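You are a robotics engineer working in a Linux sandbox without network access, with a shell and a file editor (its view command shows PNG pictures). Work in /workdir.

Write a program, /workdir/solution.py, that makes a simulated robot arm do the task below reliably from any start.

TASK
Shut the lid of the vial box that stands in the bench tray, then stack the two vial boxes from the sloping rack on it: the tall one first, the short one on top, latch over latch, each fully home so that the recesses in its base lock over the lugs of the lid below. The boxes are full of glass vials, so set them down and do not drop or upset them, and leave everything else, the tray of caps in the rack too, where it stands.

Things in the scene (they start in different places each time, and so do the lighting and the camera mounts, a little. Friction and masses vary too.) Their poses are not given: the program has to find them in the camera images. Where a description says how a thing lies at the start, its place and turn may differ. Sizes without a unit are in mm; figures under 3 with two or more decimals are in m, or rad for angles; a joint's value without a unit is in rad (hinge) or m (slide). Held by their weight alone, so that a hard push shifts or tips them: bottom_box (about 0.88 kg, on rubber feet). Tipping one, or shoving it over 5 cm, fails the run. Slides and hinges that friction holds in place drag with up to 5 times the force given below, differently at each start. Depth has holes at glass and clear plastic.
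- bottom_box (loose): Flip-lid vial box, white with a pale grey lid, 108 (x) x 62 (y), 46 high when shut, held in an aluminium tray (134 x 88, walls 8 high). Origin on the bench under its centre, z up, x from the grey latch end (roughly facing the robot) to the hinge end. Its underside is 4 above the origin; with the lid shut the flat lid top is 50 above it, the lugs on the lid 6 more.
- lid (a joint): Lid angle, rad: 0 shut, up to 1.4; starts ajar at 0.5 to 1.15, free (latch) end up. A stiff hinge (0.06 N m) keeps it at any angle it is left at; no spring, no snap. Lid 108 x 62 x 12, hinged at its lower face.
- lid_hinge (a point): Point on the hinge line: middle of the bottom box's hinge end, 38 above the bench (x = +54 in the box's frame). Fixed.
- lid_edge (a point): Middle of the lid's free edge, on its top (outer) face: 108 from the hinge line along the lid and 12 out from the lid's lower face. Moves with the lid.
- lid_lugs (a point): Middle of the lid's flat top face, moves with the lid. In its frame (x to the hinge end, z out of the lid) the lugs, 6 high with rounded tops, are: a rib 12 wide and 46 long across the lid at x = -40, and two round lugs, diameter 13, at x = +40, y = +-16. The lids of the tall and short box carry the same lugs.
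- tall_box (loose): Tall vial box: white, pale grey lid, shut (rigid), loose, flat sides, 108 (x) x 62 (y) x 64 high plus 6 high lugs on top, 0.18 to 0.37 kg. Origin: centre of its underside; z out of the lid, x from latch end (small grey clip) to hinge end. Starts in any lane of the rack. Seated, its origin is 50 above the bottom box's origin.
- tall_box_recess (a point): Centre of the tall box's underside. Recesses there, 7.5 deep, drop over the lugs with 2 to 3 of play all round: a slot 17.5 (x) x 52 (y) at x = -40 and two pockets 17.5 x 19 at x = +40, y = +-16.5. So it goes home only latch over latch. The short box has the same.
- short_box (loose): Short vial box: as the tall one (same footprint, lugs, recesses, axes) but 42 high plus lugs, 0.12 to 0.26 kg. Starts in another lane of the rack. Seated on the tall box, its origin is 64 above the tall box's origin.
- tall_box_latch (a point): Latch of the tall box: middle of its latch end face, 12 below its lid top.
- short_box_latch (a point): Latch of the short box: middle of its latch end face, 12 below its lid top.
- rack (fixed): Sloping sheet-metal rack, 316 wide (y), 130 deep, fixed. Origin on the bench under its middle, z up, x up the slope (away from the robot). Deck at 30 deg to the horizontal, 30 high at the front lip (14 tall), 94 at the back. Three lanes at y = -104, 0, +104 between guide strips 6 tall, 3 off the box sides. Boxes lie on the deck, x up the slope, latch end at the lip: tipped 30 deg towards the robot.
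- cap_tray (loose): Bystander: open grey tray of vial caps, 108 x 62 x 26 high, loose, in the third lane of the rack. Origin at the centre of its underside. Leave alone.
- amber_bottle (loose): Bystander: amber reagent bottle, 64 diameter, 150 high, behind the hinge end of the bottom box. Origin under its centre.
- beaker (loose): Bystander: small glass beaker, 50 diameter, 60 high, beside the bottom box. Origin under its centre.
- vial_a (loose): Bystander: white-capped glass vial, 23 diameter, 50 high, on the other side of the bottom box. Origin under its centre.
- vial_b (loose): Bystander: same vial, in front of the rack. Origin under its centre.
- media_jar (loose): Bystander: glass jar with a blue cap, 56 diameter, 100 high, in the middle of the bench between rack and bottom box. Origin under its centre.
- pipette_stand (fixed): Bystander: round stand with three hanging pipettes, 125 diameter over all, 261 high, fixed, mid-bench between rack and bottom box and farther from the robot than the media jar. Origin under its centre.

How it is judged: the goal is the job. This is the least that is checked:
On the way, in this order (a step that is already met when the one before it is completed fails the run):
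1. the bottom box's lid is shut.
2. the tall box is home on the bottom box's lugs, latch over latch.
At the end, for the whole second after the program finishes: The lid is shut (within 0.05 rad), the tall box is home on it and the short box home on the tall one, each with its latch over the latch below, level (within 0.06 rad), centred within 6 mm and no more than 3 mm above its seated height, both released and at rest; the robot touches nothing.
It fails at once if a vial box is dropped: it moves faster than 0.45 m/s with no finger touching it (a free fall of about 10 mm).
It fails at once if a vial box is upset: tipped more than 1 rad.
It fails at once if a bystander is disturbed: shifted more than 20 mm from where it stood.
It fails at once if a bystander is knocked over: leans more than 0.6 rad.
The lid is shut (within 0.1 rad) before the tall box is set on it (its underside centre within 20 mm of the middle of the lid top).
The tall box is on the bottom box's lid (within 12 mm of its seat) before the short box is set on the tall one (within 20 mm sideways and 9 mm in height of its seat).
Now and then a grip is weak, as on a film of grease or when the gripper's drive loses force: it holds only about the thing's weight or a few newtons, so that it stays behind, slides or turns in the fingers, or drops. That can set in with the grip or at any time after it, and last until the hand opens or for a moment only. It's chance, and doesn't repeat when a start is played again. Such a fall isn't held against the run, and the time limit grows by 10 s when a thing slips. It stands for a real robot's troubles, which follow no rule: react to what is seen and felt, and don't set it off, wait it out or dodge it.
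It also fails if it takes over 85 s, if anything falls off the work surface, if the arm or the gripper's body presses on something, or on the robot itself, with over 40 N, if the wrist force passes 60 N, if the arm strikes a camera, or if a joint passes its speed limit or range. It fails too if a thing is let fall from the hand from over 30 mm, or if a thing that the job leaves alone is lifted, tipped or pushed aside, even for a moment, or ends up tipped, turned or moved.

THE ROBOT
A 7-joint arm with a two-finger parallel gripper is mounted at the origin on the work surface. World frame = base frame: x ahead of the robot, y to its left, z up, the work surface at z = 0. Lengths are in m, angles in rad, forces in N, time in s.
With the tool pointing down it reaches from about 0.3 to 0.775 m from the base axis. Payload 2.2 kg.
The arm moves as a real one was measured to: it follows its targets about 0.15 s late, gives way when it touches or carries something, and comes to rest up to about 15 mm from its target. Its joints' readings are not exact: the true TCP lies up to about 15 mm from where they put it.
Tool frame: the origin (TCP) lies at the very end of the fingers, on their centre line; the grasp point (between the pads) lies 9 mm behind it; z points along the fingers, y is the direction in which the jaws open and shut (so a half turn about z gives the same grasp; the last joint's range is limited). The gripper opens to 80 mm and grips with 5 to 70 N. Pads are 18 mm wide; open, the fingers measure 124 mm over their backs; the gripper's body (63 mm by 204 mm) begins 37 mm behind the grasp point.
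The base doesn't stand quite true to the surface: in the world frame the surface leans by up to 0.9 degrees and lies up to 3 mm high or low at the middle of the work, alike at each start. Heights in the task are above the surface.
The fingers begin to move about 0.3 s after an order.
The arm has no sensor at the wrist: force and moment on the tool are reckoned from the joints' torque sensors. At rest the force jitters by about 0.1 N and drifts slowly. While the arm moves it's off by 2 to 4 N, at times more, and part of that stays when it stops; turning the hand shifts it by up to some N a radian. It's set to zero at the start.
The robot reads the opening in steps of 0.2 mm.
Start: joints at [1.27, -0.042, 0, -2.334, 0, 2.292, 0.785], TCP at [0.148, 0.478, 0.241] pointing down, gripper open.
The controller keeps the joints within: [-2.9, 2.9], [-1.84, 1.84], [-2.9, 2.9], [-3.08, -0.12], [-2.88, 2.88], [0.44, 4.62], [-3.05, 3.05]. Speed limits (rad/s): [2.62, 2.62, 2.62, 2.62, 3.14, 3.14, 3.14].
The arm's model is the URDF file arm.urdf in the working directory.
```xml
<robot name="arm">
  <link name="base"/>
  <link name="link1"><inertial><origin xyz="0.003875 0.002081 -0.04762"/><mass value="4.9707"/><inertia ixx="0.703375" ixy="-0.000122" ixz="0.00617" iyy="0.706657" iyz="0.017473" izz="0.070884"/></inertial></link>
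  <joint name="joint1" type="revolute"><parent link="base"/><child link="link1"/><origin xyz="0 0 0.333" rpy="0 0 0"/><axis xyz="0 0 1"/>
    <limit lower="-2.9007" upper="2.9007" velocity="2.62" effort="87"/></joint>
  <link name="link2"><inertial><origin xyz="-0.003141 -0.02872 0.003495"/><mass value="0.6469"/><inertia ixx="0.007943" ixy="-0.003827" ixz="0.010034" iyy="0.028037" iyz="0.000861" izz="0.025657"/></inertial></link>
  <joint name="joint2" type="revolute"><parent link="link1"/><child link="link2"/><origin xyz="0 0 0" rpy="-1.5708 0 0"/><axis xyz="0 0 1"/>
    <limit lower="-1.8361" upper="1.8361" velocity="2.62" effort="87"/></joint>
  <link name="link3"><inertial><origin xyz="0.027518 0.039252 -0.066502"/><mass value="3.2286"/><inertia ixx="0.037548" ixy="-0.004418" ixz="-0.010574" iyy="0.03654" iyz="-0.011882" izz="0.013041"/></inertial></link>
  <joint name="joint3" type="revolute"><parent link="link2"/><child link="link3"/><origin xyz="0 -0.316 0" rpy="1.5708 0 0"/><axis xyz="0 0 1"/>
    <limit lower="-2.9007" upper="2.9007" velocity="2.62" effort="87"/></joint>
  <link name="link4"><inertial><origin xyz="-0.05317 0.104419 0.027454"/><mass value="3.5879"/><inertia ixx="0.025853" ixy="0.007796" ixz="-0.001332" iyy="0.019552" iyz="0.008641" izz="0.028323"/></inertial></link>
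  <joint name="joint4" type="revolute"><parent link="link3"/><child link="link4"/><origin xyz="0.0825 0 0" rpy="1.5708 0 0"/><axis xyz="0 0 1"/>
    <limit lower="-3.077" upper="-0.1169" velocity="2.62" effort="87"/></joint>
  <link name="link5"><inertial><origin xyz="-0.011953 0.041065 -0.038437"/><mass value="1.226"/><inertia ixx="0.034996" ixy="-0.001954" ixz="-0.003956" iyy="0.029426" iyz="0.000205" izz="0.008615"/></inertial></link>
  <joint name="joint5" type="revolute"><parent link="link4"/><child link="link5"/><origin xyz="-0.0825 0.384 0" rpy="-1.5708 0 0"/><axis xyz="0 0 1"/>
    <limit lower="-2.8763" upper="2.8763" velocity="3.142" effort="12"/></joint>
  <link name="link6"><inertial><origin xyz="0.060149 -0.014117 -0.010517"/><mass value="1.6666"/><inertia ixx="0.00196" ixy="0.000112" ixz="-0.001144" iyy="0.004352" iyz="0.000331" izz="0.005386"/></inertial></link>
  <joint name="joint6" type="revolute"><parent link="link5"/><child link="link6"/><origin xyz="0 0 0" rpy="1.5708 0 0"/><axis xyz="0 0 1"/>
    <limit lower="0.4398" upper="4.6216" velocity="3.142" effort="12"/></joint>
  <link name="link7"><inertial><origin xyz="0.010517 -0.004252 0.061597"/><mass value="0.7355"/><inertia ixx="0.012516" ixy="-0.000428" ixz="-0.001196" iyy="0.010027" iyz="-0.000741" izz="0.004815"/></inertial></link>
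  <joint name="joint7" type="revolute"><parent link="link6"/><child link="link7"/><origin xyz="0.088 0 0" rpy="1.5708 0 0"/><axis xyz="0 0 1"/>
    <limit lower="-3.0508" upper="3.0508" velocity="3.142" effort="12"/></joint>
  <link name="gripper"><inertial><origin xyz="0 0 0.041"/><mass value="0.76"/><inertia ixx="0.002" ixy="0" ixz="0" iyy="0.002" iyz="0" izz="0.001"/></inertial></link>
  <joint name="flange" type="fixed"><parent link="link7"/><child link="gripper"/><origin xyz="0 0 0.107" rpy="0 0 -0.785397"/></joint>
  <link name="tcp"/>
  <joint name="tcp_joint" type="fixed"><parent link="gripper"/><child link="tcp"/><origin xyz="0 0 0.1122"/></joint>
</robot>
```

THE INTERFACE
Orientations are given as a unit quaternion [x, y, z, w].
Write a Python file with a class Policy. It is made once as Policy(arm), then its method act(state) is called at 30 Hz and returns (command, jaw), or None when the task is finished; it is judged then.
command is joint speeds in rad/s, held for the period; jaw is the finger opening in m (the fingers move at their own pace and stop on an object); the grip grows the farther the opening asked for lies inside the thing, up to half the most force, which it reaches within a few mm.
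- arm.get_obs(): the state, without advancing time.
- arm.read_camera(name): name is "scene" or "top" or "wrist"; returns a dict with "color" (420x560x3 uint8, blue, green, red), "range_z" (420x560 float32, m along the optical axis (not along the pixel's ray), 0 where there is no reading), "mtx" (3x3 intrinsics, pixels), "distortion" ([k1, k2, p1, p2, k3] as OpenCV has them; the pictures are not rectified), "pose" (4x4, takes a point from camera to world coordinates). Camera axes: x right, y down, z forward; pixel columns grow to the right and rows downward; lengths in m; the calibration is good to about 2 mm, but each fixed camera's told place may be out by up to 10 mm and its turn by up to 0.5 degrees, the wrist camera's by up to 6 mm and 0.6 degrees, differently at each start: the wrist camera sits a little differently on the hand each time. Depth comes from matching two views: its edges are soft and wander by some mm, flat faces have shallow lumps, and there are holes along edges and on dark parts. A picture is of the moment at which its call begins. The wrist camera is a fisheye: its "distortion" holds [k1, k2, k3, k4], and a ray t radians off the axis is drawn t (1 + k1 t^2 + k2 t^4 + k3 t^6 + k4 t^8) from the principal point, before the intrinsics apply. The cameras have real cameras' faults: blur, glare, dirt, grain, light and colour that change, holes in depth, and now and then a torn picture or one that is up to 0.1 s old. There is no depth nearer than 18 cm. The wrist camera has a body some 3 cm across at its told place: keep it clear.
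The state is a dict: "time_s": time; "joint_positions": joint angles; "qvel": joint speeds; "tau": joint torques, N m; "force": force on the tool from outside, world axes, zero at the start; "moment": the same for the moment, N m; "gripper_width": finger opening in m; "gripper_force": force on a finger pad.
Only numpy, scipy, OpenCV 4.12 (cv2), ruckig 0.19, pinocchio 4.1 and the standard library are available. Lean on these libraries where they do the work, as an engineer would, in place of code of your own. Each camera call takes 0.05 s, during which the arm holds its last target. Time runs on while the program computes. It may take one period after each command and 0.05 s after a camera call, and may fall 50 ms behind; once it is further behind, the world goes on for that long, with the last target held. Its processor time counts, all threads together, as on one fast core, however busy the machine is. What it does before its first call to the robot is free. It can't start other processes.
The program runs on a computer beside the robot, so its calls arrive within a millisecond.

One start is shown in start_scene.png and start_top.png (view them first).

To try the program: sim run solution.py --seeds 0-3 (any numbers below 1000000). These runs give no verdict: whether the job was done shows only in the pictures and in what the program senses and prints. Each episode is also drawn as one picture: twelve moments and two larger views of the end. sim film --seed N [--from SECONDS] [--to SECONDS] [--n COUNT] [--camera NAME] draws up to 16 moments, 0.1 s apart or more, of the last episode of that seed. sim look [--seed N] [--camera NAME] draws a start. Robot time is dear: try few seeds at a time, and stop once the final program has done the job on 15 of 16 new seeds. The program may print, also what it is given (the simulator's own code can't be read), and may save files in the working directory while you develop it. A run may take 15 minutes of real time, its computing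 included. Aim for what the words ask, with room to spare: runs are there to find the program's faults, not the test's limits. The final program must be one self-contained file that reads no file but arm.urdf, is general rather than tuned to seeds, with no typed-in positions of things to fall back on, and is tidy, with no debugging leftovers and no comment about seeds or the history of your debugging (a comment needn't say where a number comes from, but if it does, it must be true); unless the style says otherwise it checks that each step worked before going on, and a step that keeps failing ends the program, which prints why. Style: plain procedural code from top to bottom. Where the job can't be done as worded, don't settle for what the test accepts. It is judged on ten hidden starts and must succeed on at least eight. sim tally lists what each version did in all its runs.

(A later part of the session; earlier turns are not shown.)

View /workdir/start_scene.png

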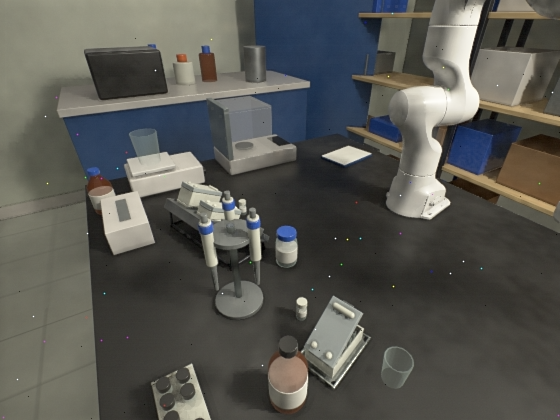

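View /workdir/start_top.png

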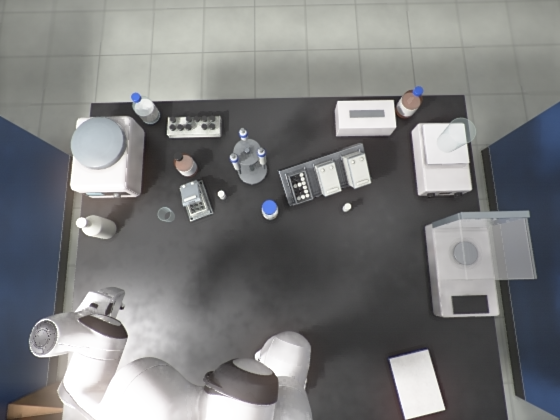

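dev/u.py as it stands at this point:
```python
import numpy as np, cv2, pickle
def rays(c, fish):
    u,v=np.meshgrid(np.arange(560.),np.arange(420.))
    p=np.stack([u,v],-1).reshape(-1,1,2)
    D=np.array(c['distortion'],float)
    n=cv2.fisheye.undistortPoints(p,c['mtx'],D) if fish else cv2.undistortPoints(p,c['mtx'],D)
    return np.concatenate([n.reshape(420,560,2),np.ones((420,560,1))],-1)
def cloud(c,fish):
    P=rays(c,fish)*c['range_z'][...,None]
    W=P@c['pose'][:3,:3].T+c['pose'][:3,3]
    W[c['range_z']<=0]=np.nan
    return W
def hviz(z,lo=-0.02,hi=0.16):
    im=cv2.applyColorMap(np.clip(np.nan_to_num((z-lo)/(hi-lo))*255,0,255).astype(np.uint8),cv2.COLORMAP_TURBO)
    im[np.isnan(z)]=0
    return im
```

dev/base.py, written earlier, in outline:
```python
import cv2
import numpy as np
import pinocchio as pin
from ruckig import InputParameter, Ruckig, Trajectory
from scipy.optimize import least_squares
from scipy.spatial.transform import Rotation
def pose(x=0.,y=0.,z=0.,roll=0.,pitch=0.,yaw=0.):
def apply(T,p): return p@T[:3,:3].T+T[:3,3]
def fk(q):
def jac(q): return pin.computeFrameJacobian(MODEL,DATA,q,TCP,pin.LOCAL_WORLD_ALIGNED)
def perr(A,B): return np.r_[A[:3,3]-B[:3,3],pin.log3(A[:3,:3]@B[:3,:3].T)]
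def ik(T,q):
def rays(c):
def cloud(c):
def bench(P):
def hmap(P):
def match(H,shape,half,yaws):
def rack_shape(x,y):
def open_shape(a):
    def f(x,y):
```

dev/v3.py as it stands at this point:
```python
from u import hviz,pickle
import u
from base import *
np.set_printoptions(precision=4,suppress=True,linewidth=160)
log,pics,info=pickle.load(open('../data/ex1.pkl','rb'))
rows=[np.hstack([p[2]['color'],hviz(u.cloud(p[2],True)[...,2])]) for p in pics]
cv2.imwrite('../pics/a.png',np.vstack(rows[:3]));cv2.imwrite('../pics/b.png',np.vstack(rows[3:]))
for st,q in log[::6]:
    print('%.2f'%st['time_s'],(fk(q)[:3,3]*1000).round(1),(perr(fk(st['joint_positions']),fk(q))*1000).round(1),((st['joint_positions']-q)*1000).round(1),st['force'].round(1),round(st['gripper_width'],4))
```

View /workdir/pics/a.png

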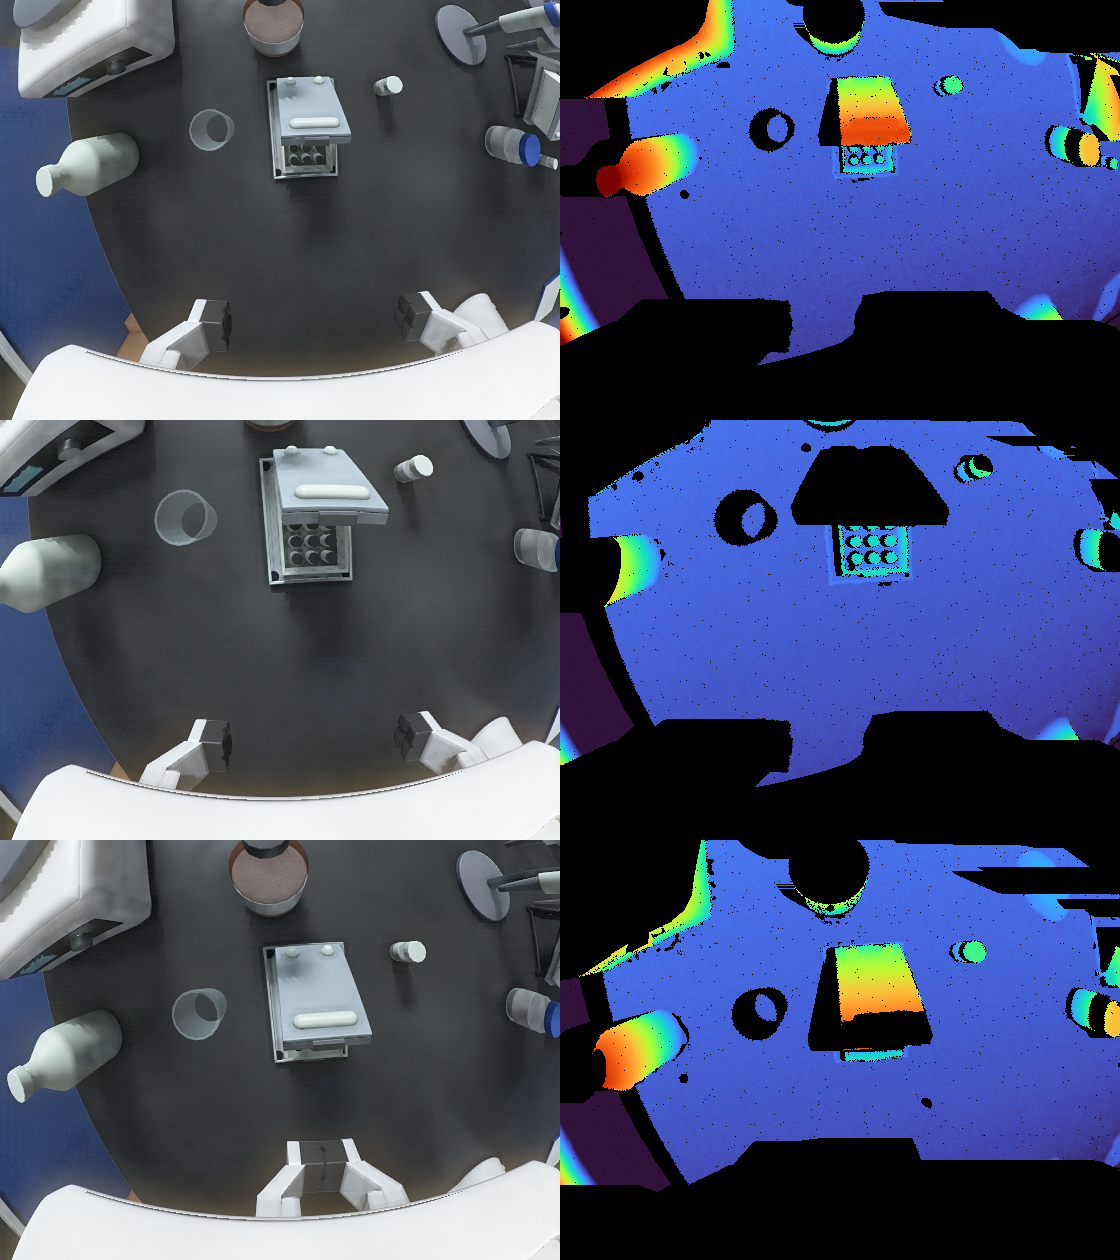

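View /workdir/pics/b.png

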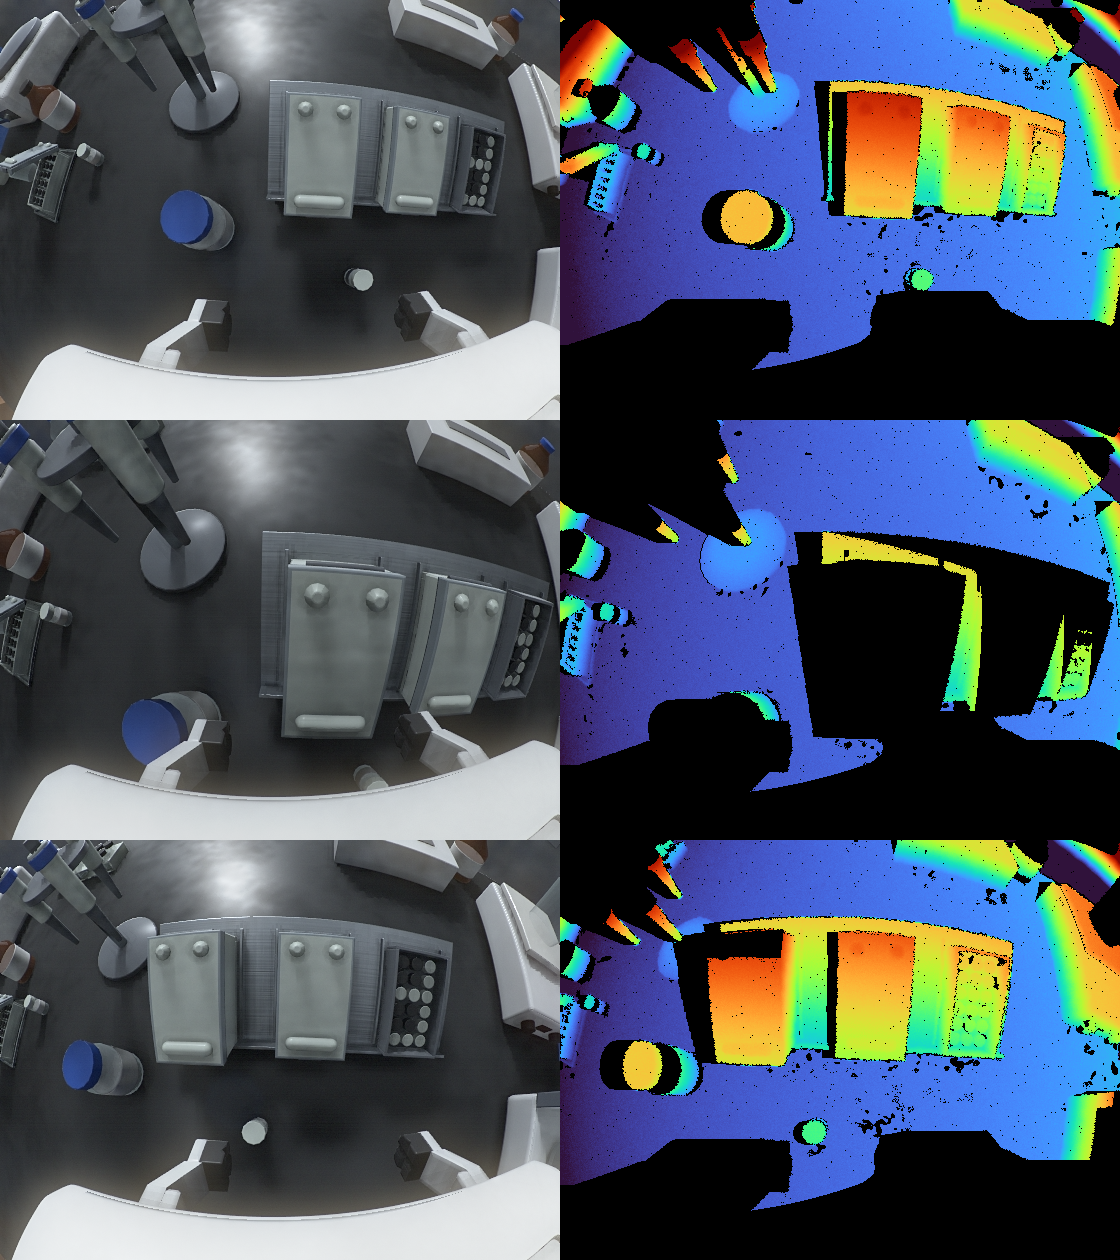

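```bash
cd /workdir/dev; cat > v4.py <<'E'
from u import *
log,pics,info=pickle.load(open('../data/ex1.pkl','rb'))
z=lambda im,x,y,w,h,f: cv2.resize(im[y:y+h,x:x+w],None,fx=f,fy=f,interpolation=cv2.INTER_CUBIC)
a=z(pics[4][2]['color'],255,120,260,210,3); b=z(pics[2][2]['color'],250,92,156,126+0,5)
c=z(pics[3][2]['color'],265,75,195,157,4); d=z(pics[2][2]['color'],235,280,156,126,5)[:628]
cv2.imwrite('../pics/a.png',np.vstack([np.hstack([a,b]),np.hstack([c,d])]))
E
python3 v4.py; cat > armsim.py <<'E'
import numpy as np, pinocchio as pin, pickle
from base import MODEL,TCP,fk,perr,jac,DT
D=MODEL.createData()
class Sim:
    def __init__(s,q,p):
        s.q=q.copy(); s.v=np.zeros(7); s.p=p; s.buf=[]; s.ext=None
    def step(s,aim0,aim1,T=DT,n=8):
        p=s.p;h=T/n
        M=pin.crba(MODEL,D,s.q); M=np.triu(M)+np.triu(M,1).T+np.diag(p['arm'])
        J=jac(s.q); K=J.T@np.diag(p['Kx'])@J+np.diag(p['Kq']); C=J.T@np.diag(p['Dx'])@J+np.diag(p['Dq'])
        g=pin.computeGeneralizedGravity(MODEL,D,s.q)*p['g']
        A=M/h+C; dg=np.diag(A)
        for i in range(n):
            a=aim0+(aim1-aim0)*(i+1)/n; s.buf.append(a); a=s.buf[max(0,len(s.buf)-1-p['delay'])]; s.buf=s.buf[-40:]
            b=M@s.v/h+K@(a-s.q)-g
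            if s.ext is not None: b=b+J.T@s.ext(s)
            v=s.v.copy()
            for it in range(6):
                for j in range(7):
                    r=b[j]-A[j]@v+dg[j]*v[j]; v[j]=np.sign(r)*max(abs(r)-p['f'][j],0)/dg[j]
            s.v=v; s.q=s.q+h*v
P0=dict(Kq=np.array([40,30,50,25,35,25,10.]),Dq=np.array([4,6,5,5,3,2,1.]),Kx=np.array([750]*3+[15]*3,float),Dx=np.array([37]*3+[2]*3,float),arm=np.array([.3,.3,.3,.3,.1,.1,.1]),f=np.array([1,1,.8,1.2,.8,.4,.4]),g=0.03,delay=3)
def replay(log,p):
    s=Sim(log[0][0]['joint_positions'],p); out=[]; prev=log[0][1]
    for k in range(len(log)-1):
        out.append(s.q.copy()); s.step(prev,log[k][1]); prev=log[k][1]
        gap=log[k+1][0]['time_s']-log[k][0]['time_s']-DT
        if k>0:
          for _ in range(int(round(gap/DT))): s.step(prev,prev)
    return np.array(out)
if __name__=='__main__':
    np.set_printoptions(precision=3,suppress=True,linewidth=160)
    log,_,_=pickle.load(open('../data/ex1.pkl','rb'))
    Q=np.array([l[0]['joint_positions'] for l in log])[:-1]; A=np.array([l[1] for l in log])[:-1]
    # regress: K(aim-q) - C v = f sign(v) + g
    V=np.array([l[0]['qvel'] for l in log])[:-1]
    o=replay(log,P0); print('rms',(o-Q).std(0)*1000,(A-Q).std(0)*1000)
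    from scipy.optimize import least_squares
    def mk(x):
        p=dict(P0); p['f']=x[:7]; p['g']=x[7]; p['Kx']=P0['Kx']*np.repeat(x[8:10],3); p['Dx']=P0['Dx']*np.repeat(x[10:12],3); p['arm']=P0['arm']*x[12]; p['Dq']=P0['Dq']*x[13]; return p
    r=least_squares(lambda x:(replay(log,mk(x))-Q).ravel()*1000,np.r_[P0['f'],0.03,1,1,1,1,1,1],diff_step=0.02,max_nfev=8,loss='soft_l1',f_scale=3)
    print(r.x,(r.fun.reshape(-1,7)).std(0)); pickle.dump(mk(r.x),open('armp.pkl','wb'))
E
time python3 armsim.py
```

View /workdir/pics/a.png

```text
rms [11.028 12.001  2.336  8.49  17.776 19.577 24.335] [34.843 55.859  6.614 46.047 63.681 43.976 93.583]
[0.964 0.199 0.819 0.767 1.098 0.882 0.508 0.045 0.637 1.031 1.058 1.488 1.816 1.519] [3.834 6.543 1.396 5.079 3.348 6.44  3.728]

real	2m23.364s
user	2m24.788s
sys	0m0.189s
```

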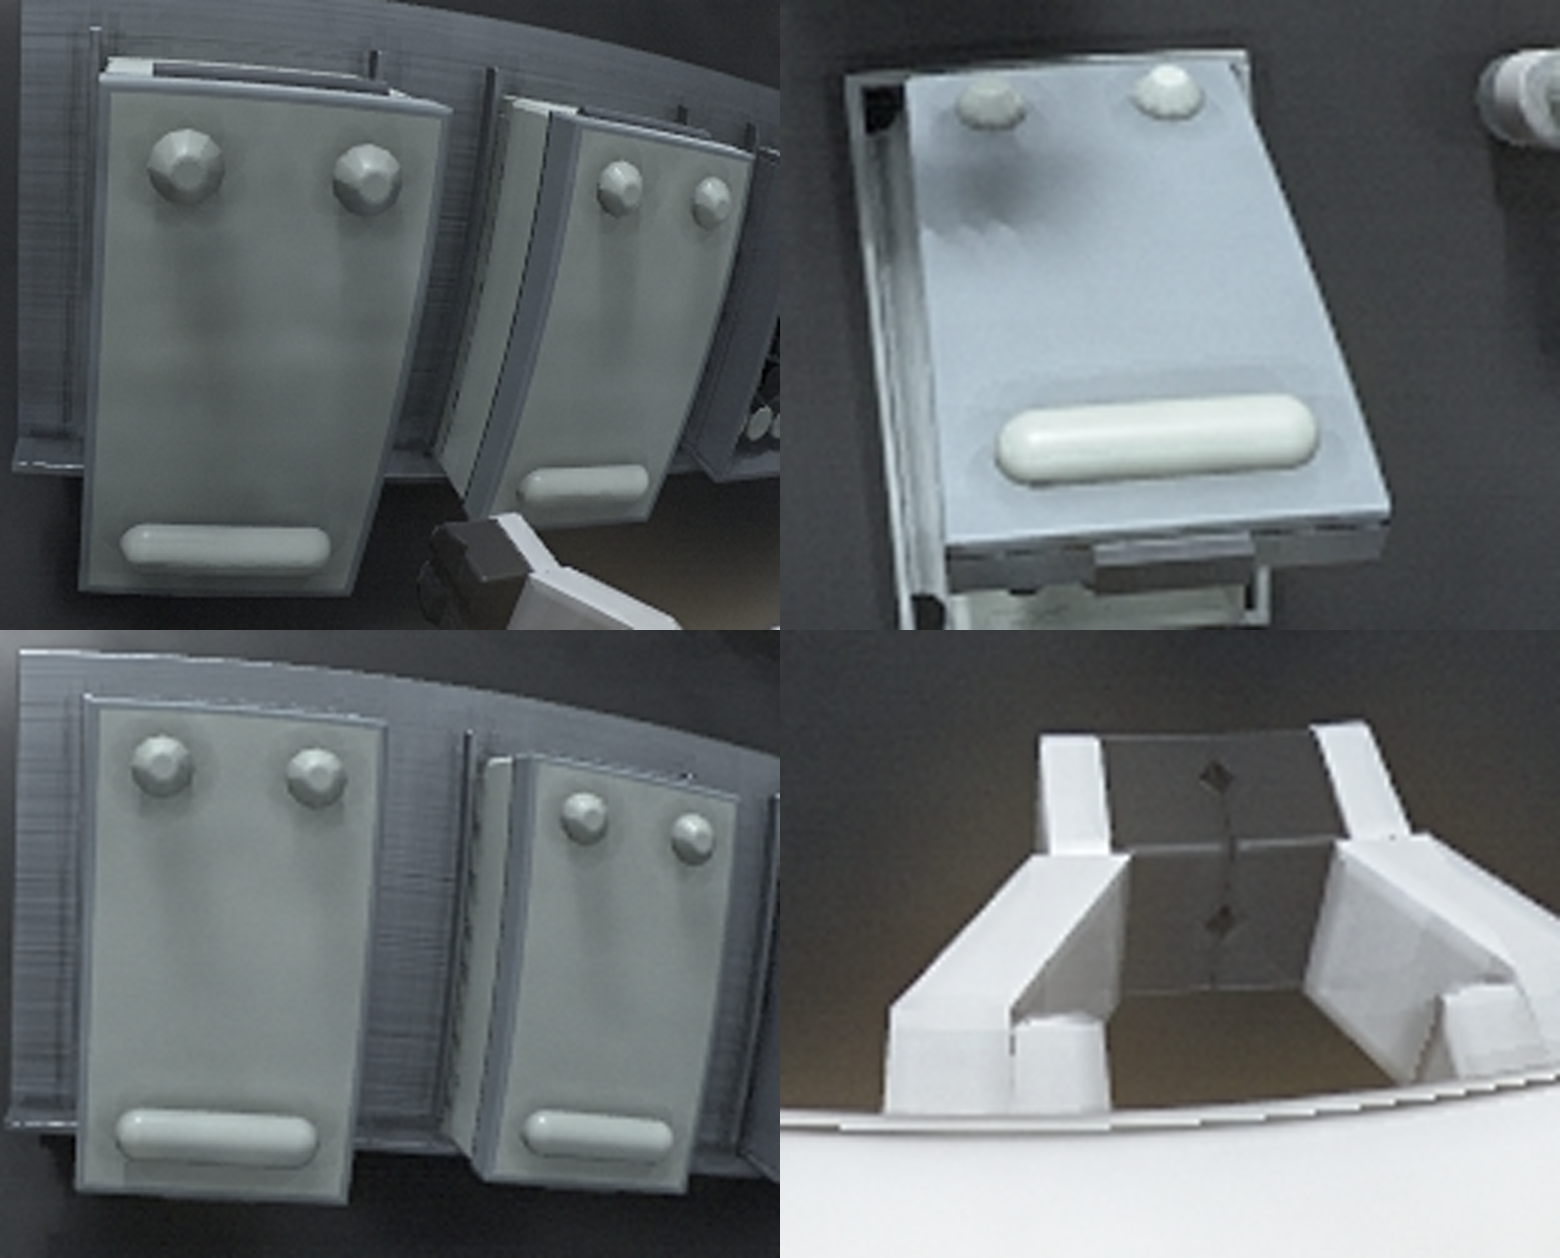

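```bash
cd /workdir/dev; which gcc cc g++; cat > v5.py <<'E'
from u import *
ims=[]
for s in range(12):
    d=pickle.load(open(f'../data/s{s}.pkl','rb'))
    im=cv2.resize(d['wrist']['color'][265:400,120:510],None,fx=4/3,fy=4/3,interpolation=cv2.INTER_CUBIC)
    cv2.line(im,(0,50),(520,50),(0,255,0)); cv2.line(im,(130,0),(130,180),(0,255,0));cv2.line(im,(390,0),(390,180),(0,255,0))
    ims.append(im)
d=pickle.load(open(f'../data/s1.pkl','rb'))['wrist']['color']
big=np.hstack([cv2.resize(d[275:385,130:260],None,fx=6,fy=6,interpolation=cv2.INTER_CUBIC),cv2.resize(d[275:385,380:510],None,fx=6,fy=6,interpolation=cv2.INTER_CUBIC)])
cv2.imwrite('../pics/a.png',np.vstack([np.hstack(ims[k:k+3]) for k in range(0,12,3)]+[big]))
E
python3 v5.py
cat > reg.py <<'E'
from armsim import *
np.set_printoptions(precision=3,suppress=True,linewidth=160)
log,_,_=pickle.load(open('../data/ex1.pkl','rb'))
t=np.array([l[0]['time_s'] for l in log]);Q=np.array([l[0]['joint_positions'] for l in log]);A=np.array([l[1] for l in log]);V=np.array([l[0]['qvel'] for l in log])
Acc=np.gradient(V,t,axis=0)
for delay in (0.0,0.017,0.033,0.05,0.067,0.085):
  Ad=np.stack([np.interp(t-delay,t+DT,A[:,j]) for j in range(7)],1) if delay>=0 else 0
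  rows=[];y=[];jj=[]
  for k in range(2,len(t)-2):
    J=jac(Q[k]);e=Ad[k]-Q[k];M=pin.crba(MODEL,D,Q[k]).copy(); M=np.triu(M)+np.triu(M,1).T
    g=pin.computeGeneralizedGravity(MODEL,D,Q[k])
    for j in range(7):
        if abs(V[k,j])>0.012 and abs(t[k+2]-t[k-2]-4*DT)<0.01:
            I=np.eye(7)[j]
            rows.append(np.r_[(J[:3].T@J[:3]@e)[j],(J[3:].T@J[3:]@e)[j],-(J[:3].T@J[:3]@V[k])[j],-(J[3:].T@J[3:]@V[k])[j],-(M@Acc[k])[j],-g[j],-I*V[k,j],-I*np.sign(V[k,j]),-I*Acc[k,j],-I]); y.append(-P0['Kq'][j]*e[j]); jj.append(j)
  rows=np.array(rows);y=np.array(y);jj=np.array(jj);x=np.linalg.lstsq(rows,y,rcond=None)[0];r=rows@x-y
  print(delay,r.std(),x[:6],'\n  D',x[6:13],'f',x[13:20],'\n  arm',x[20:27],'off',x[27:],np.array([r[jj==j].std() for j in range(7)]))
E
python3 reg.py
```

View /workdir/pics/a.png

```text
0.0 0.23468941126250786 [-13.085   4.458 -10.523   1.126  -0.128  -0.003] 
  D [7.495 6.031 7.643 5.234 5.663 2.993 1.546] f [0.277 0.47  0.385 0.308 0.954 0.826 0.357] 
  arm [0.629 0.862 0.359 0.432 0.383 0.259 0.132] off [-0.155 -0.463 -0.003  0.057  0.043  0.018  0.051] [0.229 0.298 0.258 0.223 0.152 0.319 0.09 ]
0.017 0.21091336096588656 [10.869  4.773 -7.931  1.112 -0.052 -0.003] 
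  D [6.927 5.682 6.163 5.04  5.132 2.724 1.396] f [0.282 0.467 0.432 0.301 0.928 0.832 0.354] 
  arm [0.534 0.752 0.322 0.379 0.3   0.23  0.109] off [-0.148 -0.494 -0.002  0.089  0.045  0.008  0.053] [0.2   0.269 0.245 0.213 0.135 0.277 0.078]
0.033 0.18968119722315796 [43.713  5.066 -5.007  1.095  0.03  -0.002] 
  D [6.348 5.363 5.105 4.911 4.63  2.477 1.253] f [0.292 0.468 0.454 0.297 0.904 0.841 0.35 ] 
  arm [0.438 0.643 0.288 0.33  0.222 0.2   0.087] off [-0.138 -0.526  0.008  0.118  0.047 -0.005  0.053] [0.168 0.246 0.229 0.208 0.12  0.236 0.07 ]
0.05 0.1730694567206171 [77.637  5.138 -2.679  1.029  0.09  -0.001] 
  D [5.642 4.992 4.953 4.757 4.073 2.182 1.095] f [0.304 0.466 0.434 0.289 0.885 0.849 0.344] 
  arm [0.352 0.548 0.266 0.277 0.153 0.162 0.065] off [-0.125 -0.55   0.028  0.136  0.049 -0.019  0.052] [0.139 0.23  0.209 0.204 0.11  0.204 0.068]
0.067 0.1658277100790162 [94.625  4.857 -2.09   0.9    0.103 -0.001] 
  D [4.88  4.597 5.567 4.545 3.525 1.851 0.944] f [0.311 0.449 0.372 0.267 0.866 0.845 0.333] 
  arm [0.277 0.473 0.252 0.225 0.085 0.127 0.044] off [-0.108 -0.558  0.064  0.149  0.05  -0.027  0.054] [0.13  0.224 0.199 0.196 0.107 0.19  0.068]
0.085 0.16960774248312016 [79.433  4.025 -3.672  0.69   0.06  -0.002] 
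  D [4.098 4.116 6.054 4.125 2.935 1.439 0.789] f [0.305 0.414 0.324 0.237 0.851 0.82  0.316] 
  arm [0.227 0.423 0.249 0.173 0.03  0.091 0.026] off [-0.094 -0.539  0.094  0.149  0.05  -0.027  0.058] [0.148 0.229 0.207 0.184 0.113 0.198 0.069]
which: no gcc in (/usr/local/sbin:/usr/local/bin:/usr/sbin:/usr/bin:/sbin:/bin)
which: no cc in (/usr/local/sbin:/usr/local/bin:/usr/sbin:/usr/bin:/sbin:/bin)
which: no g++ in (/usr/local/sbin:/usr/local/bin:/usr/sbin:/usr/bin:/sbin:/bin)
```

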